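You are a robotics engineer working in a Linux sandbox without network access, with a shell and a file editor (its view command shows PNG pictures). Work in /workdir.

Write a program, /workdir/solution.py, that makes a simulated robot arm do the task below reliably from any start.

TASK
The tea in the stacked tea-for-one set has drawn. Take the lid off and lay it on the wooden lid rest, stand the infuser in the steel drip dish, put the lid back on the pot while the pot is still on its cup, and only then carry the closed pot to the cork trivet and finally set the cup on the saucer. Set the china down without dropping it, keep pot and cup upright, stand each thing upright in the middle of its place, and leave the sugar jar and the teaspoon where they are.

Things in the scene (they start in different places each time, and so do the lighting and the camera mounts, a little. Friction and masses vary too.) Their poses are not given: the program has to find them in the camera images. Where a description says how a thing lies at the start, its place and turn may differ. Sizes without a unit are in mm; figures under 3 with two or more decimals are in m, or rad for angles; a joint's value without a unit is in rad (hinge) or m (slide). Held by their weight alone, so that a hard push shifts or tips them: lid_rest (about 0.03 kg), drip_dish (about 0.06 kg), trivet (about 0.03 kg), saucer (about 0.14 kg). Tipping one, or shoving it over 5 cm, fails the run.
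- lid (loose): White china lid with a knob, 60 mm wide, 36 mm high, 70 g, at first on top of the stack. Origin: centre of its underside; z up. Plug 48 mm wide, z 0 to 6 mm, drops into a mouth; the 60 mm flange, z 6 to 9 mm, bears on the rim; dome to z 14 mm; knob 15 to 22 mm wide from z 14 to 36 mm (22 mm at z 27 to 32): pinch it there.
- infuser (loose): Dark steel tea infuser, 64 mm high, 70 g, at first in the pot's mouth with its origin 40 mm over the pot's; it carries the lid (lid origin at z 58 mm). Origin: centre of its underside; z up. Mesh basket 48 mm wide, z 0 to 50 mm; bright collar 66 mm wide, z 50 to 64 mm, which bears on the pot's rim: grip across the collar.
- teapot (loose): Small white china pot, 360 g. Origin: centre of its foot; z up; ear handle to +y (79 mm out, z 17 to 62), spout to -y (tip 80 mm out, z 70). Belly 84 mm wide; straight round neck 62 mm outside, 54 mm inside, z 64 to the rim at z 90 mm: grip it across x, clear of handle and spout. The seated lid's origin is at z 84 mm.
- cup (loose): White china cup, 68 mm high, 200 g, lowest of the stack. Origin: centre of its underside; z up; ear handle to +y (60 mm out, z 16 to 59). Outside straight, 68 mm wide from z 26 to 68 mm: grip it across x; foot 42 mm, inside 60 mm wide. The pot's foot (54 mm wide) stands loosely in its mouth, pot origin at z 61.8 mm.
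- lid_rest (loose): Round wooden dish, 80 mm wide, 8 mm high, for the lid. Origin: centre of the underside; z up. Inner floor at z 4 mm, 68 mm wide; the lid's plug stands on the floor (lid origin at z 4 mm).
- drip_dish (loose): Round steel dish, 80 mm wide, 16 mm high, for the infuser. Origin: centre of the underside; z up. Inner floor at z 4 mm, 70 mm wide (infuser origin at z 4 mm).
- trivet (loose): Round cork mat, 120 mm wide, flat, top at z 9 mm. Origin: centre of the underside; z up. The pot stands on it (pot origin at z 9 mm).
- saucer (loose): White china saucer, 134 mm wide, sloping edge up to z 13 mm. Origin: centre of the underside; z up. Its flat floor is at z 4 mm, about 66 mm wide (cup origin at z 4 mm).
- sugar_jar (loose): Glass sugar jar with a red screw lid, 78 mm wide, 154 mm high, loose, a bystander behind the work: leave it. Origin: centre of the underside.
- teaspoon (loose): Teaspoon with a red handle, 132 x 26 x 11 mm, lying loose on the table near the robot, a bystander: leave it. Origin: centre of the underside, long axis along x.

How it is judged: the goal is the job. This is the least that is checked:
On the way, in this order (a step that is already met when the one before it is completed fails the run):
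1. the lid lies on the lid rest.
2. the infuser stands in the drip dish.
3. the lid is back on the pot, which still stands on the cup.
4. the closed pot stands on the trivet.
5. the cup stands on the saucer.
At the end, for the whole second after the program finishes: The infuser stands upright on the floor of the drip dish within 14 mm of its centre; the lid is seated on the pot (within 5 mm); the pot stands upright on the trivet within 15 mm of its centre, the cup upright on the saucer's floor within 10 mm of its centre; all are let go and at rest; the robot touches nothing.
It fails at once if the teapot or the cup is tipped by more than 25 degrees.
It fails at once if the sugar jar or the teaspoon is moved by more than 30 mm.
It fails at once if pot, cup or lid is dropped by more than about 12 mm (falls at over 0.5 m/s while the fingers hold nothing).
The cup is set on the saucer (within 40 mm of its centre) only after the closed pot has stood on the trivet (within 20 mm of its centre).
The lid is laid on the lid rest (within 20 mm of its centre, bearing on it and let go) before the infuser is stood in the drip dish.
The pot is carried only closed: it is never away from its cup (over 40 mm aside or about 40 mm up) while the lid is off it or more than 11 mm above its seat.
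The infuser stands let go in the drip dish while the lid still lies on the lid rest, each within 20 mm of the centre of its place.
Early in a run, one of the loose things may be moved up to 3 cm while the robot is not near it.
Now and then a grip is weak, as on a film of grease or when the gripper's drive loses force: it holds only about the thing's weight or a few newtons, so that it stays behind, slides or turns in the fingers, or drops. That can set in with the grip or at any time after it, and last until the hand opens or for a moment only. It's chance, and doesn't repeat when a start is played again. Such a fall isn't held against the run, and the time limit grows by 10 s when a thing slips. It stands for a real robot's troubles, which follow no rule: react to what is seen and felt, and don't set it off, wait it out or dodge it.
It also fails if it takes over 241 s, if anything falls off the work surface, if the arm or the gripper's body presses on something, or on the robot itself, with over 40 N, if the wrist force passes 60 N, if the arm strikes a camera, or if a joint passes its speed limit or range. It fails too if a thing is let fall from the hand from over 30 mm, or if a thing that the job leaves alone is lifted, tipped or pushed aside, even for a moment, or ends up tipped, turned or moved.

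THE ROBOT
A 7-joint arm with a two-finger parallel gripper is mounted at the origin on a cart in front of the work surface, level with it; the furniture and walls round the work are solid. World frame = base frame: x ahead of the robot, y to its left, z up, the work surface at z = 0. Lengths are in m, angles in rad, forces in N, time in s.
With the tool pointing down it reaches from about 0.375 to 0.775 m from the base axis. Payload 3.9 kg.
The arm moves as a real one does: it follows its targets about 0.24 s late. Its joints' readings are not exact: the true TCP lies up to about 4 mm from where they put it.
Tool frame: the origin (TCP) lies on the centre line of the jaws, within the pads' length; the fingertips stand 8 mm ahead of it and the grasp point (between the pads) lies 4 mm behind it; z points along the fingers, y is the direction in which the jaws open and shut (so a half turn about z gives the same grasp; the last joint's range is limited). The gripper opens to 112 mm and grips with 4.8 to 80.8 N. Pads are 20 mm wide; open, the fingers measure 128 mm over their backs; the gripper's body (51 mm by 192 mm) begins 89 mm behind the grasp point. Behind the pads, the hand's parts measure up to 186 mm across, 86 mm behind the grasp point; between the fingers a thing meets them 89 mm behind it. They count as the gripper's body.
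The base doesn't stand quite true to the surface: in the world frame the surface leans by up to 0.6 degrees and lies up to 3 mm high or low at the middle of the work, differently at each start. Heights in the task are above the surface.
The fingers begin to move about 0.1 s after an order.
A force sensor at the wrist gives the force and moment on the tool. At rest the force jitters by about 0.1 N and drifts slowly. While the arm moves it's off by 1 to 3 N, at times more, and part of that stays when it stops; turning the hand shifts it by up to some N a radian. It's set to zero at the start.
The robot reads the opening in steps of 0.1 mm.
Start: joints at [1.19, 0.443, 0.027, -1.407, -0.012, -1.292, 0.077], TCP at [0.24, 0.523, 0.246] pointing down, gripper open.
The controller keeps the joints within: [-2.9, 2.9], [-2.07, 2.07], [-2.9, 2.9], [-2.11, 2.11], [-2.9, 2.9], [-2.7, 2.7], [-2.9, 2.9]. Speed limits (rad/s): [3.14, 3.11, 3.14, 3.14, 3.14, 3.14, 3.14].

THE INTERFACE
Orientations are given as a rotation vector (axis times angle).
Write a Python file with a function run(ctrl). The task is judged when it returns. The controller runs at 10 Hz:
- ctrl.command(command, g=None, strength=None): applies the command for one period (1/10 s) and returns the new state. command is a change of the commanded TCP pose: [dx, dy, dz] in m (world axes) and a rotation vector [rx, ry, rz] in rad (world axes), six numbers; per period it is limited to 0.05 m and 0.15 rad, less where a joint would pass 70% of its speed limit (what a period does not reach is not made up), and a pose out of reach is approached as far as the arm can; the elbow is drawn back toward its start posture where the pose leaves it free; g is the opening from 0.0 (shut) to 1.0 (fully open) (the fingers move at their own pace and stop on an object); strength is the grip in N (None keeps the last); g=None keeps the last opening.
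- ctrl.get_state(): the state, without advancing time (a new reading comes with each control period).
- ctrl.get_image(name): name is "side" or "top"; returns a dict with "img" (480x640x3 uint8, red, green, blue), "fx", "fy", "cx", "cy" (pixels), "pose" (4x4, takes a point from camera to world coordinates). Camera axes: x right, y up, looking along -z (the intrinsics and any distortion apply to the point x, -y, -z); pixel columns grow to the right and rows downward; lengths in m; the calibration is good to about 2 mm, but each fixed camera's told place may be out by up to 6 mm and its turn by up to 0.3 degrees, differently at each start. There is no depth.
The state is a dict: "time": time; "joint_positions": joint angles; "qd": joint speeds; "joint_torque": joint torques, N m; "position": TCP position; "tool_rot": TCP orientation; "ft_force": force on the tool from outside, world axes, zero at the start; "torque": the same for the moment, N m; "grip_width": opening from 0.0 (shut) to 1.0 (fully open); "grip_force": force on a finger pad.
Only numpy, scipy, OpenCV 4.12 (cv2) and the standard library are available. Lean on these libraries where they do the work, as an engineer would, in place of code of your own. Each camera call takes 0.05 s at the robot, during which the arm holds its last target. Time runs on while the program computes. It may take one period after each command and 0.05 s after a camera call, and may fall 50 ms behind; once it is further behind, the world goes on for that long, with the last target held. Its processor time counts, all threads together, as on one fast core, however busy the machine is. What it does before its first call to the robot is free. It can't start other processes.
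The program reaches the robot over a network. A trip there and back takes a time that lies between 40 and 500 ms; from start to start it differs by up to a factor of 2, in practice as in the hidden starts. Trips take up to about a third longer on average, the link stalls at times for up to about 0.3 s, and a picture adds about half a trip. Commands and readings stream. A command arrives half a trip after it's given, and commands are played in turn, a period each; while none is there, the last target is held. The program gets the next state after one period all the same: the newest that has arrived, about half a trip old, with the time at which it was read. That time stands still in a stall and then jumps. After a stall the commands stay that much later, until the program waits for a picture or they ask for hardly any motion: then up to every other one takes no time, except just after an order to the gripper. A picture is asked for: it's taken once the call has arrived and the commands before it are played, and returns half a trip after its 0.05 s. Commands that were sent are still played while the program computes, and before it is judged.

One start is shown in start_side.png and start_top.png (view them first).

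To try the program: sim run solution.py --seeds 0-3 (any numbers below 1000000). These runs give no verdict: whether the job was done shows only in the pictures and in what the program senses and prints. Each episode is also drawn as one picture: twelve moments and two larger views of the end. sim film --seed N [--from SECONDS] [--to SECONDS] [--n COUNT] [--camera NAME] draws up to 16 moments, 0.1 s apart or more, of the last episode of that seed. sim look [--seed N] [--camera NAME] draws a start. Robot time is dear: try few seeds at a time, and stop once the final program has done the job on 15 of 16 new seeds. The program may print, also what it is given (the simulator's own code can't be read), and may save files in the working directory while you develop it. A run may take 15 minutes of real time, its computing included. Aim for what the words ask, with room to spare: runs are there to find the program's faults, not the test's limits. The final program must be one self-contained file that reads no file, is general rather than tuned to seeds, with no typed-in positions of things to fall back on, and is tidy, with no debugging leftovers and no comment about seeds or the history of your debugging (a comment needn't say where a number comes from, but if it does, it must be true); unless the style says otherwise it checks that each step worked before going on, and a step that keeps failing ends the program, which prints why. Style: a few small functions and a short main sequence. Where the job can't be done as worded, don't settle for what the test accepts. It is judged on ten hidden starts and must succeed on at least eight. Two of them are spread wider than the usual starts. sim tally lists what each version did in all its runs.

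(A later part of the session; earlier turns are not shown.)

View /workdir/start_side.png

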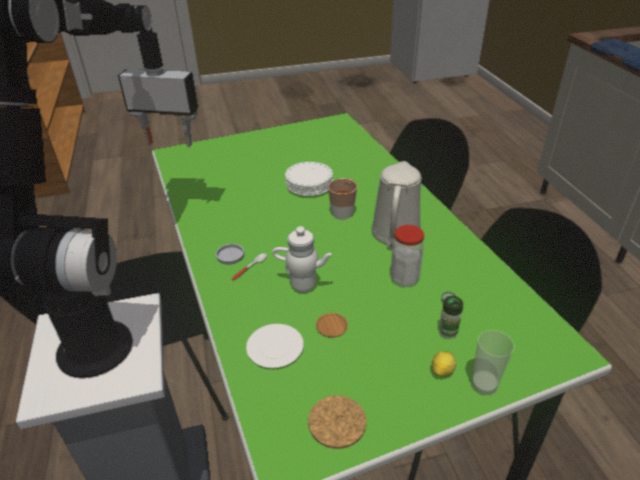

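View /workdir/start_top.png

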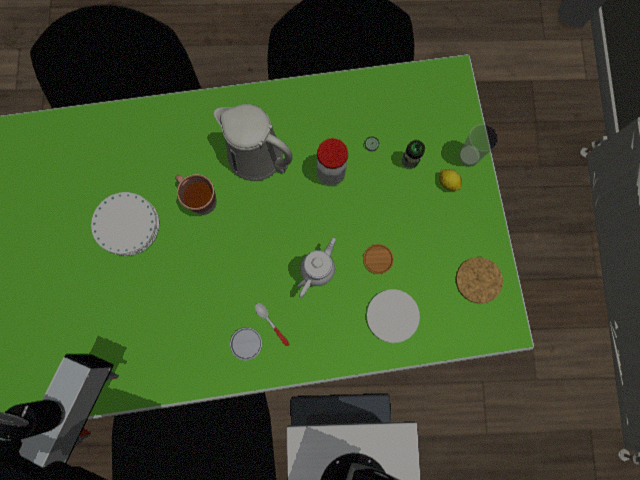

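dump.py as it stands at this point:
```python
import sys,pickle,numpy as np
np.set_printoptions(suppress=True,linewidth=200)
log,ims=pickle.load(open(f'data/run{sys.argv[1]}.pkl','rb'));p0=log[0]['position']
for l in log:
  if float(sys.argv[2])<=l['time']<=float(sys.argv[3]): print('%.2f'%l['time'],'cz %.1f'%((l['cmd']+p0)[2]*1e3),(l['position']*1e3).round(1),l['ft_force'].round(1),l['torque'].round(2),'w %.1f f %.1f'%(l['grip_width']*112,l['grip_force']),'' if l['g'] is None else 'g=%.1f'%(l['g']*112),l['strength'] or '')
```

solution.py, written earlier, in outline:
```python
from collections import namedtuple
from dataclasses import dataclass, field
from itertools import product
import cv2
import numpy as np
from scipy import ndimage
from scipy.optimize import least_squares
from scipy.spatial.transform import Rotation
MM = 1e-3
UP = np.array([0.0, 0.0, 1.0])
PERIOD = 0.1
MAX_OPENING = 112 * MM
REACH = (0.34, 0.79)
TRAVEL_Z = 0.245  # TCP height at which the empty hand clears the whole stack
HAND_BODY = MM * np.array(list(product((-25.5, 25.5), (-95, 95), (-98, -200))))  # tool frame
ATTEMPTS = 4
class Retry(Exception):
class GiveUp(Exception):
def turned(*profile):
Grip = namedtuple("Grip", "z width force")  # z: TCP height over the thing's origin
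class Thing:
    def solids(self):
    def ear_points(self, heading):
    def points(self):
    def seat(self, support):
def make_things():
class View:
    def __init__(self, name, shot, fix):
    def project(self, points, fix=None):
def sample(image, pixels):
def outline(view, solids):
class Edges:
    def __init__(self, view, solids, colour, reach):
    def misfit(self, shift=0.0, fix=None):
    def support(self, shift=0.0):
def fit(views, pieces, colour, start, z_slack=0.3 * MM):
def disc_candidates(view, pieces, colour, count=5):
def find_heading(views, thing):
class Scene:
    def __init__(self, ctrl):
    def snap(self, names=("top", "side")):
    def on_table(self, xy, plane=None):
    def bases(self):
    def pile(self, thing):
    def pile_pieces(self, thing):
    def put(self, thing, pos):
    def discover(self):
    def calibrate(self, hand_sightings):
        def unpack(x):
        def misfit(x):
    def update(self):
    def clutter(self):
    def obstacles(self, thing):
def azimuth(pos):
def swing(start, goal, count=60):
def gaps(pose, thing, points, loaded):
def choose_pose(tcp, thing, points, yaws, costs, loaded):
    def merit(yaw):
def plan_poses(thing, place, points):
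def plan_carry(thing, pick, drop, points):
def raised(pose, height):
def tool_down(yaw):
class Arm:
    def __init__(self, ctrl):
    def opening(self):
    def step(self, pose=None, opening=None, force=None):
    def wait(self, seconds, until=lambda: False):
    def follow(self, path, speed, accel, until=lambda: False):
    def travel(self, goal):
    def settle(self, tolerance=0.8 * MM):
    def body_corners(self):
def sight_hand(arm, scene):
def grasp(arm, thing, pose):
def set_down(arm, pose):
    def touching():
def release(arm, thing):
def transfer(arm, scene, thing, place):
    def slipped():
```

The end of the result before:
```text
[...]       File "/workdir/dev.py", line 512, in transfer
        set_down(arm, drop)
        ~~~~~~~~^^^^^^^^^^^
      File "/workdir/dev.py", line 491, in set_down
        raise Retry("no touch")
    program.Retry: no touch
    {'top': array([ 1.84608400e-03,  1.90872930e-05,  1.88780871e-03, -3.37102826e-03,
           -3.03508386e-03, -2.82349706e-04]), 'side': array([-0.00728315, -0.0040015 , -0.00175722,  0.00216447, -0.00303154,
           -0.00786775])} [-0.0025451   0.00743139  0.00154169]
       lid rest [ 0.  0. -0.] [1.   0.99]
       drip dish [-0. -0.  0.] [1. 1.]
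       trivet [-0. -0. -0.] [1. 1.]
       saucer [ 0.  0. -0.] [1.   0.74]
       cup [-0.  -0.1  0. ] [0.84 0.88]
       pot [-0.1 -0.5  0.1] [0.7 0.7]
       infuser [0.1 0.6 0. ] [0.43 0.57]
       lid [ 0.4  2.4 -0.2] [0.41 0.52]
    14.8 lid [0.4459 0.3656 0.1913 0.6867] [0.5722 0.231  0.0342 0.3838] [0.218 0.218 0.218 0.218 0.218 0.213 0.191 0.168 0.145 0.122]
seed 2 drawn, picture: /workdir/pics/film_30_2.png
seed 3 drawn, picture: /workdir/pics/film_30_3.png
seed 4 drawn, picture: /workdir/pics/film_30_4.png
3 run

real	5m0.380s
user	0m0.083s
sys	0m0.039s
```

```bash
cd /workdir; cat > cal.py <<'E'
import sys,pickle,numpy as np,cv2
import solution as S
from solution import *
np.set_printoptions(suppress=True,linewidth=200,precision=1)
def load(seed):
  log,ims=pickle.load(open(f'data/run{seed}.pkl','rb'))
  class C:
    def get_image(s,n): return s.q.pop(0)[1]
  c=C();sc=S.Scene(c);c.q=ims[8:10];sc.discover()
  H=[(S.View(n,d,sc.fix[n]),s['position']+S.Rotation.from_rotvec(s['tool_rot']).apply(S.HAND_BODY),s) for n,d,s,_ in ims if azimuth(s['position'])<1.0]
  sc.calibrate([h[:2] for h in H[:6]])
  return sc,H
if __name__=='__main__':
 for seed in (0,2,3,4):
  sc,H=load(seed);print(seed,sc.plane*1e3)
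  for k,(v,b,s) in enumerate(H):
    for reach in (3,):
      e=Edges(v,[b],'hand',reach)
    m=e.misfit()
    r=least_squares(lambda x:np.r_[m+e.normals@x,x*.5],np.zeros(2),loss='cauchy',f_scale=.4)
    print('  ',v.name[:3],'%.1f'%s['time'],s['position']*1e3,len(m),np.array2string(r.x,precision=2),'%.2f'%np.median(np.abs(r.fun)),'q3 %.2f qd %.3f'%(s['joint_positions'][2],np.abs(s['qd']).max()))
  sc.calibrate([h[:2] for h in H]);print(sc.fix['top']*1e3,sc.fix['side']*1e3,sc.plane*1e3)
E
python3 cal.py; python3 dump.py 4 32.5 34;  python3 dump.py 3 150 151
```

```text
0 [ 5.4  9.2 -0.1]
   top 5.6 [529.3 230.9 245.6] 139 [0.04 0.07] 0.16 q3 -0.02 qd 0.008
   sid 6.2 [529.3 230.9 245.6] 92 [0.09 0.7 ] 0.23 q3 -0.02 qd 0.000
   top 10.1 [551.6 174.8 245.6] 123 [-0.05 -0.13] 0.09 q3 -0.03 qd 0.012
   sid 10.7 [551.6 174.8 245.6] 89 [-0.09 -0.19] 0.25 q3 -0.03 qd 0.001
   top 15.2 [ 563.7 -110.   245.6] 125 [0.07 0.04] 0.13 q3 -0.09 qd 0.019
   sid 15.8 [ 563.8 -110.   245.7] 151 [-0.06  0.06] 0.24 q3 -0.09 qd 0.001
   top 26.8 [551.5 170.5 228.8] 116 [ 0.11 -0.28] 0.10 q3 -0.01 qd 0.003
   sid 27.5 [551.5 170.5 228.8] 98 [-0.17 -0.69] 0.12 q3 -0.01 qd 0.001
   top 40.2 [ 394.9 -203.3   43.7] 127 [-0.01 -0.05] 0.19 q3 -0.22 qd 0.001
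   sid 40.8 [ 394.9 -203.3   43.7] 174 [-0.33  0.72] 0.27 q3 -0.22 qd 0.001
   top 55.0 [548.5 171.8 203.4] 109 [ 0.18 -0.3 ] 0.10 q3 -0.01 qd 0.005
   sid 55.6 [548.5 171.7 203.5] 114 [-0.14 -0.71] 0.16 q3 -0.01 qd 0.001
   top 68.1 [427.9 -71.8  78. ] 93 [ 0.13 -0.07] 0.17 q3 -0.19 qd 0.001
   sid 68.7 [427.9 -71.8  78. ] 166 [-0.14  0.46] 0.44 q3 -0.19 qd 0.001
   top 84.7 [ 391.4 -199.6   68.7] 129 [ 0.01 -0.05] 0.18 q3 -0.26 qd 0.001
   sid 85.3 [ 391.4 -199.6   68.7] 173 [-0.31  0.74] 0.30 q3 -0.26 qd 0.001
   top 98.0 [547.9 172.1 189.2] 107 [ 0.22 -0.29] 0.11 q3 0.04 qd 0.003
   sid 98.5 [547.9 172.2 189.2] 112 [-0.09 -0.61] 0.24 q3 0.04 qd 0.001
   top 110.6 [540.1 182.5 180.7] 111 [0.06 0.01] 0.10 q3 0.02 qd 0.002
   sid 111.2 [540.1 182.5 180.7] 156 [ 0.04 -0.45] 0.10 q3 0.02 qd 0.001
   top 124.2 [539.  307.8 103. ] 100 [ 0.21 -0.23] 0.11 q3 0.03 qd 0.009
   sid 124.9 [539.5 307.  103. ] 133 [ 0.11 -0.42] 0.21 q3 0.03 qd 0.001
   top 138.5 [530.9 189.   87.2] 105 [0.14 0.01] 0.11 q3 -0.01 qd 0.001
   sid 139.2 [530.9 189.   87.2] 143 [ 0.09 -0.05] 0.21 q3 -0.01 qd 0.001
[-5.   2.5 -6.5 -4.4 -1.8 -2.7] [-6.1 -4.9  5.5 -5.  -3.6 -5.4] [ 3.4  5.8 -1.3]
2 [-9.4  7.  -3.2]
   top 4.0 [360.3 398.7 245.5] 166 [ 0.15 -0.2 ] 0.09 q3 -0.03 qd 0.019
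   sid 4.6 [360.6 398.5 245.6] 0 [0. 0.] 0.00 q3 -0.03 qd 0.002
   top 8.4 [534.1 226.  245.6] 172 [-0.12  0.06] 0.12 q3 -0.01 qd 0.006
   sid 9.0 [534.1 226.1 245.6] 96 [0.12 0.5 ] 0.23 q3 -0.01 qd 0.001
   top 13.8 [ 568.6 -115.   245.6] 91 [0.12 0.07] 0.12 q3 -0.12 qd 0.020
   sid 14.4 [ 568.6 -115.   245.6] 162 [-0.13 -0.24] 0.32 q3 -0.11 qd 0.001
   top 24.5 [357.5 393.3 228.3] 142 [-0.02 -0.1 ] 0.13 q3 0.03 qd 0.004
   sid 25.1 [357.5 393.3 228.3] 27 [-1.95  0.68] 0.50 q3 0.03 qd 0.001
   top 34.5 [549.1 156.1  44.7] 87 [0.2  0.04] 0.12 q3 -0.05 qd 0.007
   sid 35.0 [549.1 156.1  44.6] 121 [-0.16 -0.28] 0.21 q3 -0.05 qd 0.001
   top 47.5 [356.6 390.1 203. ] 133 [-0.09 -0.09] 0.14 q3 0.02 qd 0.005
   sid 48.1 [356.8 390.3 203.2] 49 [-0.64 -0.1 ] 0.18 q3 0.01 qd 0.011
   top 60.0 [ 538.6 -242.6   74.9] 123 [0.65 0.1 ] 0.10 q3 -0.06 qd 0.010
   sid 60.6 [ 538.6 -242.6   74.9] 130 [-0.51  0.27] 0.44 q3 -0.06 qd 0.002
   top 75.4 [547.3 153.2  70. ] 90 [0.17 0.03] 0.13 q3 -0.03 qd 0.004
   sid 76.1 [547.3 153.1  69.9] 113 [-0.13 -0.23] 0.21 q3 -0.03 qd 0.001
   top 85.6 [356.4 391.  189.4] 136 [0.02 0.01] 0.12 q3 0.03 qd 0.015
   sid 86.2 [356.4 391.  189.4] 56 [-0.52 -0.75] 0.31 q3 0.03 qd 0.000
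   top 100.3 [356.5 391.2 179.4] 160 [ 0.62 -0.15] 0.21 q3 -0.08 qd 0.007
   sid 100.9 [356.6 391.2 179.4] 55 [-1.59 -5.14] 0.11 q3 -0.08 qd 0.001
   top 111.9 [653.9 -93.8  95.5] 99 [0.65 0.32] 0.17 q3 0.01 qd 0.012
   sid 112.5 [653.9 -93.8  95.5] 92 [ 0.26 -0.01] 0.15 q3 0.01 qd 0.001
   top 127.1 [356.8 393.3  87.6] 174 [0.26 0.49] 0.14 q3 0.06 qd 0.026
   sid 127.7 [356.8 393.4  87.6] 145 [-0.42 -0.56] 0.27 q3 0.06 qd 0.001
   top 137.8 [548.4   4.   63.6] 123 [0.47 0.3 ] 0.15 q3 -0.02 qd 0.001
   sid 138.4 [548.4   4.   63.6] 156 [-0.24 -0.26] 0.26 q3 -0.02 qd 0.001
[ 0.   0.7 -6.5 -3.3  3.5 -4. ] [ -9.8  -5.7   6.5  -7.2   5.9 -11. ] [-8.7  6.5 -6. ]
3 [ 7.5 10.9 -4.6]
   top 4.9 [534.2 226.  245.6] 138 [-0.08  0.02] 0.12 q3 -0.02 qd 0.016
   sid 5.3 [534.2 226.  245.6] 91 [-0.05  0.32] 0.21 q3 -0.01 qd 0.002
   top 9.9 [ 568.7 -115.   245.6] 144 [ 0.16 -0.05] 0.11 q3 -0.12 qd 0.037
   sid 10.3 [ 568.6 -115.   245.6] 171 [ 0.16 -0.3 ] 0.26 q3 -0.11 qd 0.002
   top 13.9 [ 441.2 -359.5  245.6] 47 [-0.73  1.  ] 0.15 q3 -0.04 qd 0.016
   sid 14.3 [ 441.2 -359.6  245.6] 167 [-0.27  0.87] 0.20 q3 -0.04 qd 0.001
   top 26.2 [ 437.6 -360.1  219.9] 56 [0.36 0.08] 0.11 q3 -0.09 qd 0.031
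   sid 26.6 [ 437.6 -360.1  219.9] 170 [-0.2   0.91] 0.20 q3 -0.09 qd 0.002
   top 36.2 [471.7  41.5  41.7] 94 [ 0.11 -0.19] 0.19 q3 -0.00 qd 0.020
   sid 36.6 [471.5  41.5  41.7] 143 [-0.26 -0.08] 0.20 q3 -0.01 qd 0.002
   top 53.0 [ 438.1 -359.5  192. ] 48 [0.4  0.01] 0.16 q3 -0.10 qd 0.033
   sid 53.4 [ 438.  -359.4  191.9] 163 [-0.17  0.92] 0.24 q3 -0.09 qd 0.001
   top 62.8 [ 562.3 -104.1   73.8] 120 [ 0.2 -0.1] 0.18 q3 0.04 qd 0.012
   sid 63.2 [ 562.4 -104.1   73.9] 146 [0.15 0.13] 0.16 q3 0.04 qd 0.001
   top 79.1 [471.5  40.6  65.9] 91 [ 0.09 -0.14] 0.21 q3 -0.13 qd 0.020
   sid 79.5 [471.6  40.1  65.9] 128 [-0.29 -0.14] 0.21 q3 -0.13 qd 0.002
   top 89.2 [ 438.1 -359.7  179.2] 51 [0.26 0.18] 0.09 q3 -0.08 qd 0.021
   sid 89.6 [ 438.1 -359.7  179.2] 144 [-0.11  1.11] 0.25 q3 -0.08 qd 0.002
   top 104.7 [ 438.  -359.4  169.3] 36 [0.02 0.57] 0.20 q3 -0.04 qd 0.015
   sid 105.0 [ 438.  -359.4  169.3] 267 [-0.01  0.99] 0.16 q3 -0.04 qd 0.002
   top 115.2 [673.4  75.8  97.7] 106 [0.54 0.26] 0.19 q3 0.12 qd 0.014
   sid 115.5 [673.4  75.9  97.7] 101 [ 0.21 -0.29] 0.21 q3 0.12 qd 0.001
   top 133.1 [ 438.2 -359.4   77.2] 78 [0.07 0.51] 0.14 q3 -0.09 qd 0.023
   sid 133.5 [ 438.2 -359.4   77.2] 184 [ 0.05 -8.13] 0.21 q3 -0.09 qd 0.002
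   top 144.1 [537.8 248.9  63.5] 94 [ 0.13 -0.02] 0.11 q3 0.08 qd 0.022
   sid 144.6 [537.8 249.   63.5] 139 [-0.1  -0.55] 0.20 q3 0.07 qd 0.001
[-0.3  1.  -6.   1.3 -0.4 -6.6] [-5.2 -9.4  0.6  4.6  3.7 -3.9] [ 5.3  6.1 -6.4]
4 [-2.5  7.4  1.5]
   top 4.3 [440.1 368.2 245.3] 143 [-0.24  0.04] 0.08 q3 -0.02 qd 0.014
   sid 4.6 [440.2 368.2 245.3] 34 [2.83 0.47] 0.15 q3 -0.02 qd 0.001
   top 6.8 [534.3 226.2 245.2] 136 [0.19 0.12] 0.11 q3 -0.01 qd 0.020
   sid 7.2 [534.6 226.  245.2] 88 [0.1  0.19] 0.15 q3 -0.01 qd 0.002
   top 11.7 [ 568.5 -115.3  245.3] 95 [-0.13 -0.15] 0.13 q3 -0.12 qd 0.038
   sid 12.0 [ 568.5 -115.3  245.3] 122 [-0.06 -0.06] 0.14 q3 -0.11 qd 0.002
   top 19.7 [447.  364.1 231.6] 147 [-0.13 -0.23] 0.12 q3 0.06 qd 0.019
   sid 20.0 [445.9 365.3 231.5] 18 [ 0.7  -0.16] 0.40 q3 0.06 qd 0.004
   top 27.1 [572.1 230.9  49.3] 100 [-0.13 -0.23] 0.10 q3 -0.00 qd 0.010
   sid 27.5 [572.1 230.9  49.1] 78 [ 0.23 -0.91] 0.14 q3 -0.00 qd 0.001
[ 4.1  0.5  2.1 -3.9 -0.8  0.1] [-5.6 -2.5  1.5 -0.7 -0.3 -7.7] [-5.   5.6  0.4]
32.54 cz 30.6 [572.2 231.   31.9] [-0.1  0.1  0.9] [-0.05 -0.03 -0.01] w 20.5 f 10.0  
32.66 cz 30.4 [572.2 231.   31.7] [0.  0.2 0.8] [-0.04 -0.02 -0.  ] w 20.5 f 10.0  
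32.77 cz 30.2 [572.2 230.9  31.5] [0.  0.2 1. ] [-0.04 -0.02 -0.01] w 20.5 f 10.0  
32.88 cz 30.0 [572.2 231.   31.3] [-0.1  0.1  1. ] [-0.04 -0.03 -0.01] w 20.5 f 10.0  
32.97 cz 29.8 [572.2 231.   31.1] [-0.1  0.1  1. ] [-0.04 -0.02 -0.01] w 20.5 f 10.0  
33.08 cz 29.6 [572.2 231.   30.9] [-0.   0.1  0.9] [-0.05 -0.02 -0.  ] w 20.5 f 10.0  
33.17 cz 29.4 [572.2 231.   30.7] [-0.   0.2  1. ] [-0.04 -0.02 -0.01] w 20.5 f 10.0  
33.27 cz 29.2 [572.2 231.   30.5] [-0.  -0.   0.9] [-0.04 -0.02 -0.01] w 20.5 f 10.0  
33.38 cz 29.0 [572.2 230.9  30.3] [-0.   0.1  0.9] [-0.04 -0.02 -0.01] w 20.5 f 10.0  
33.43 cz 28.8 [572.2 231.   30.2] [0.1 0.1 0.8] [-0.05 -0.02  0.  ] w 20.5 f 10.0  
33.57 cz 28.6 [572.2 230.9  29.9] [0.1 0.2 0.9] [-0.05 -0.03 -0.  ] w 20.5 f 10.0  
33.67 cz 28.4 [572.2 231.   29.7] [0.2 0.1 0.9] [-0.05 -0.02 -0.01] w 20.5 f 10.0  
33.77 cz 28.2 [572.2 231.   29.5] [0.2 0.1 1. ] [-0.05 -0.02 -0.01] w 20.5 f 10.0  
150.08 cz 43.4 [537.7 248.8  45.1] [ 0.2  0.3 -2.3] [-0.  0. -0.] w 66.7 f 13.9  
150.13 cz 43.2 [537.6 248.9  44.9] [ 0.1  0.2 -2.2] [-0.01  0.   -0.  ] w 66.7 f 13.9  
150.28 cz 43.0 [537.7 248.9  44.7] [ 0.3  0.3 -2.3] [-0.01 -0.01 -0.  ] w 66.7 f 13.9  
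150.38 cz 42.8 [537.7 248.8  44.5] [ 0.2  0.1 -2.2] [-0.01  0.   -0.  ] w 66.7 f 13.9  
150.45 cz 42.7 [537.7 248.9  44.4] [ 0.1  0.1 -2.3] [-0.01 -0.   -0.01] w 66.7 f 13.9  
150.54 cz 42.5 [537.7 248.9  44.2] [ 0.3  0.1 -2.3] [-0.01 -0.    0.01] w 66.7 f 13.9  
150.67 cz 42.3 [537.8 248.9  44. ] [ 0.2  0.2 -2.2] [-0.   -0.   -0.01] w 66.7 f 13.9  
150.78 cz 42.1 [537.8 248.9  43.7] [ 0.2  0.2 -2.3] [-0. -0. -0.] w 66.7 f 13.9  
150.88 cz 41.9 [537.8 248.9  43.6] [ 0.1  0.2 -2.3] [-0. -0.  0.] w 66.7 f 13.9
```

```bash
cd /workdir; cat > cal2.py <<'E'
from cal import *
from scipy.sparse import lil_matrix
seeds=[int(a) for a in sys.argv[1:]];runs=[]
for seed in seeds:
  sc,H=load(seed);sc.calibrate([h[:2] for h in H]);hand=[]
  for v,b,s in H:
    e=Edges(v,[b],'hand',2)
    ok=sample(v.mask['green'],(e.pixels+2.5*e.normals)[None])[0]>.5 if len(e.pixels) else []
    if np.sum(ok)<30: continue
    R=Rotation.from_rotvec(s['tool_rot']);L=R.inv().apply(e.points-s['position'])/MM
    hand.append((v,R.as_matrix(),s['position'],np.c_[L[:,0]/25.5,L[:,1]/95,(-L[:,2]-98)/102][ok],e.normals[ok],e.pixels[ok]))
  B=sc.bases();still=[(i,Edges(v,[p+t.pos for p in sc.pile_pieces(t)],t.colour,2)) for i,t in enumerate(B) for v in sc.views]
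  runs.append((sc,hand,B,still,np.concatenate([sc.fix['top'],sc.fix['side'],sc.plane,np.zeros(9)]+[t.pos[:2] for t in B])))
def pr(v,P,x,g):
  j=int(v.name=='side');u=(v.project(P,x[6*j:6*j+6])-v.centre)/v.focal
  return v.centre+v.focal*(u*(1+x[15+j]+g[6+j]*10*(u*u).sum(-1,keepdims=True))+x[20+2*j:22+2*j])
def rr(run,x,g,sig):
  sc,hand,B,still,_=run;out=[]
  for v,R,p,L,N,E in hand:
    Q=np.c_[L[:,0]*(.0255+g[0])+g[4],L[:,1]*(.095+g[1])+g[5],-(.098+g[2])-L[:,2]*(.102+g[3]-g[2])]
    T=Rotation.from_rotvec(Rotation.from_euler('z',azimuth(p)).apply(x[17:20])).as_matrix()
    out.append(((pr(v,Q@(T@R).T+p,x,g)-E)*N).sum(1)+g[8+(v.name=='side')]*100)
  for i,e in still:
    out.append(((pr(e.view,e.points+sc.on_table(x[24+2*i:26+2*i],x[12:15])-B[i].pos,x,g)-e.pixels)*e.normals).sum(1))
  return np.concatenate(out+[x[:24]/sig])
def solve(name,gs,sig):
  g=np.zeros(10);X=[r[4].copy() for r in runs]
  for it in range(6):
    n=10+34*len(runs);A=np.zeros((n,n));b=np.zeros(n);cost=0
    for k,(r,x) in enumerate(zip(runs,X)):
      z=np.r_[g,x];f=lambda z:rr(r,z[10:],z[:10],sig);r0=f(z);J=np.array([(f(z+1e-6*e)-r0)/1e-6 for e in np.eye(44)]).T
      w=1/(1+(r0/.4)**2);w[-24:]=1;i=np.r_[:10,10+34*k:44+34*k];A[np.ix_(i,i)]+=J.T@(J*w[:,None]);b[i]+=J.T@(w*r0);cost+=np.log1p((r0[:-24]/.4)**2).sum()
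    A[:10,:10]+=np.diag(1/gs**2);b[:10]+=g/gs**2;d=np.linalg.solve(A,b);g-=d[:10]
    for k in range(len(X)):X[k]-=d[10+34*k:44+34*k]
  print(name,'cost %.0f'%cost,'g',g*1e3)
  for s,x,r in zip(seeds,X,runs):print('  ',s,x[:6]*1e3,x[6:12]*1e3,'pl',x[12:15]*1e3,'f',x[15:17]*1e3,'tilt',x[17:20]*1e3,x[20:24]*1e3,'stack',r[0].on_table(x[-2:],x[12:15])*1e3)
o=1e-6
solve('base',np.full(10,o),np.r_[[.01]*15,[o]*9])
solve('box',np.r_[[.02]*6,o,o,.02,.02],np.r_[[.01]*15,[o]*9])
solve('box+tilt',np.r_[[.02]*6,o,o,.02,.02],np.r_[[.01]*15,o,o,[.01]*3,[o]*4])
solve('box+tilt+f',np.r_[[.02]*6,o,o,.02,.02],np.r_[[.01]*24])
solve('all+k',np.r_[[.02]*10],np.r_[[.01]*24])
E
time python3 cal2.py 0 1 2 3 4
```

```text
base cost 8308 g [-0. -0. -0.  0.  0. -0. -0.  0. -0. -0.]
   0 [-4.7  2.3 -6.5 -4.3 -1.5 -2.6] [-6.  -5.6  5.6 -4.9 -3.4 -5.2] pl [ 5.7  6.2 -1.6] f [-0. -0.] tilt [ 0. -0.  0.] [-0. -0. -0.  0.] stack [552.7 165.2  -0.7]
   1 [ 4.2 -3.1 -1.8 -4.3 -0.  -7.1] [-9.9 -8.4 -1.8  5.1 -1.1 -5.3] pl [-4.3 10.9 -4. ] f [0. 0.] tilt [0. 0. 0.] [-0. -0.  0. -0.] stack [511.8 -52.3  -4.3]
   2 [ 0.4  0.6 -6.5 -3.3  3.8 -3.9] [ -9.5  -5.5   6.1  -7.2   6.1 -10.9] pl [-8.9  6.3 -6.2] f [ 0. -0.] tilt [ 0. -0.  0.] [-0. -0. -0.  0.] stack [357.3 392.6  -1.9]
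   3 [ 0.1  1.  -6.1  1.4 -0.1 -6.9] [-5.  -9.7  0.7  4.8  4.1 -3.9] pl [ 3.6  7.4 -6.3] f [-0.  0.] tilt [0. 0. 0.] [0. 0. 0. 0.] stack [ 438.3 -358.9   -9.4]
   4 [ 4.   0.4  2.  -3.9 -0.9  0.3] [-5.3 -1.5  2.1 -2.2 -0.5 -7.4] pl [-3.2  4.4 -0.4] f [-0. -0.] tilt [-0.  0.  0.] [ 0.  0. -0.  0.] stack [444.9 363.5   1.5]
box cost 7511 g [-1.  -0.8  2.8  2.6  0.2  0.  -0.  -0.   4.7  1.8]
   0 [-5.4  1.9 -3.5 -3.9 -2.1 -2.4] [-5.6 -3.1  2.6 -2.1 -4.4 -5.3] pl [6.1 5.1 2.7] f [-0. -0.] tilt [-0. -0.  0.] [ 0. -0. -0. -0.] stack [552.9 165.2   3.5]
   1 [ 3.8 -3.7  1.  -3.7 -0.6 -7. ] [-6.2 -5.  -3.3  6.6 -0.8 -3.2] pl [-3.5  8.7  0.6] f [0. 0.] tilt [ 0. -0.  0.] [-0. -0. -0. -0.] stack [512.  -51.9   0.3]
   2 [ 0.1  0.7 -3.6 -3.2  3.4 -3.9] [-6.6 -4.2  4.6 -5.1  6.1 -9. ] pl [-6.6  5.4 -2.2] f [ 0. -0.] tilt [ 0. -0.  0.] [-0. -0. -0.  0.] stack [357.6 392.6   1.3]
   3 [-1.3  0.5 -3.2  1.8 -1.3 -6.5] [-4.1 -6.6 -3.   7.2  2.5 -3.4] pl [ 6.1  6.1 -2.2] f [-0. -0.] tilt [-0.  0.  0.] [0. 0. 0. 0.] stack [ 439.  -358.3   -5.2]
   4 [ 3.4  0.7  4.3 -4.  -1.6  0.2] [-5.   0.7  2.4 -1.7 -1.5 -7.1] pl [-3.6  2.1  3. ] f [-0. -0.] tilt [-0.  0.  0.] [ 0. -0. -0.  0.] stack [445.3 363.5   4.2]
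box+tilt cost 7343 g [-0.9 -0.7  2.8  2.6  0.2 -0.  -0.  -0.   4.2  1.4]
   0 [-5.5  2.3 -3.7 -3.9 -2.1 -0.9] [-4.5 -2.3  3.5 -2.9 -4.3 -3.9] pl [6.  4.8 2.5] f [ 0. -0.] tilt [-3.9 -1.7  4. ] [-0. -0. -0.  0.] stack [552.5 165.9   3.3]
   1 [ 3.9 -2.9  0.8 -4.3 -0.3 -6. ] [-5.1 -3.9 -3.   5.8 -0.6 -2.1] pl [-3.7  7.8  0.5] f [0. 0.] tilt [-2.5 -1.2  2.1] [-0. -0. -0. -0.] stack [511.9 -51.6   0.3]
   2 [ 0.4  1.  -3.4 -3.5  3.7 -3.5] [-5.7 -3.8  3.7 -4.8  6.1 -8.2] pl [-6.1  4.8 -1.9] f [ 0. -0.] tilt [-0.5 -0.2  2.9] [-0.  0. -0.  0.] stack [357.4 392.6   1.3]
   3 [-1.3  1.3 -2.9  1.6 -1.1 -5.3] [-2.8 -6.  -2.9  6.9  2.4 -1.7] pl [ 6.2  5.5 -2.3] f [-0. -0.] tilt [-4.5 -0.9  4. ] [ 0.  0. -0. -0.] stack [ 439.4 -357.8   -5.1]
   4 [ 3.3  2.2  4.7 -4.9 -1.8  1.9] [-3.6  1.   2.3 -1.8 -2.  -5.4] pl [-3.5  1.4  3. ] f [-0. -0.] tilt [-5.3  1.3  1.8] [-0.  0. -0.  0.] stack [445.  364.2   3.9]
box+tilt+f cost 7248 g [-1.  -0.8  3.1  2.7  0.2 -0.  -0.  -0.   4.9  2.1]
   0 [-5.9  2.2 -2.6 -3.1  0.1 -1. ] [-4.3  1.   2.2 -0.4  0.   2.3] pl [7.  4.1 2.5] f [ 1.  -2.8] tilt [-3.4 -1.9  3.8] [-0.8 -2.3 -8.6  1.8] stack [552.6 165.9   3.1]
   1 [ 3.5 -2.4  2.4 -1.   2.  -5.3] [-5.8 -6.6 -1.8  2.6  2.2 -0.2] pl [-3.1 10.2  1.2] f [1.2 2.2] tilt [-3.  -1.4  2.1] [-3.8 -2.5 -2.5 -4.9] stack [511.8 -51.7   0.8]
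   2 [-1.1  1.1  3.4 -1.4  2.7 -3. ] [-5.   0.3  1.6 -1.2  6.7 -6.1] pl [-6.8  4.8 -1.7] f [ 6.1 -3.4] tilt [-0.9  0.5  2.9] [-2.4  0.7 -3.1  3.9] stack [357.4 392.4   1.6]
   3 [-0.7  1.5 -5.4  0.2 -3.3 -5.6] [-1.5 -0.9 -7.   4.3  2.8 -2. ] pl [ 4.4  6.1 -2.3] f [-2.2 -6.5] tilt [-4.7 -0.8  4.1] [ 1.2  2.2  0.2 -2.6] stack [ 439.3 -358.    -5. ]
   4 [ 3.7  2.3  2.7 -4.2 -3.1  2. ] [-3.7  1.4  2.6 -2.   1.5 -1.5] pl [-3.2  1.2  3.3] f [-2.1 -0.3] tilt [-5.3  1.3  1.8] [-0.9  1.3 -5.4 -0.8] stack [444.9 364.2   4.1]
all+k cost 7245 g [-1.  -0.8  3.2  2.9  0.2 -0.  -0.8 -0.4  4.9  2.1]
   0 [-5.7  2.1 -2.8 -2.1 -0.9 -0.9] [-4.3  1.1  2.2 -0.4  0.1  2.2] pl [7.  4.2 2.7] f [ 1.1 -2.7] tilt [-3.3 -1.9  3.7] [-1.8 -1.2 -8.6  1.8] stack [552.6 165.8   3.3]
   1 [ 3.4 -2.6  2.4 -0.5  1.7 -5.2] [-5.8 -6.4 -1.8  2.6  2.2 -0.2] pl [-3.2 10.1  1.3] f [1.4 2.2] tilt [-3.1 -1.5  2.1] [-4.2 -2.3 -2.4 -4.9] stack [511.8 -51.6   1. ]
   2 [-0.9  1.2  2.7 -1.6  1.1 -3. ] [-4.9  0.4  1.7 -1.3  6.5 -6.4] pl [-6.8  4.8 -1.6] f [ 5.9 -3.3] tilt [-1.2  0.4  3. ] [-2.2  2.3 -2.7  3.8] stack [357.4 392.4   1.7]
   3 [-0.6  1.6 -5.5  1.2 -3.5 -5.3] [-1.5 -1.  -6.8  4.7  2.6 -2.1] pl [ 4.2  5.9 -2.1] f [-2.2 -6.1] tilt [-4.8 -0.7  4.2] [ 0.1  2.4  0.4 -2.2] stack [ 439.3 -358.    -4.7]
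   4 [ 3.8  2.2  2.3 -4.3 -3.5  2.1] [-3.6  1.6  2.6 -1.8  1.4 -1.4] pl [-3.5  1.   3.4] f [-2.1 -0.2] tilt [-5.4  1.3  1.8] [-0.7  1.7 -5.3 -0.6] stack [444.9 364.3   4.2]

real	0m37.157s
user	1m38.204s
sys	0m1.131s
```

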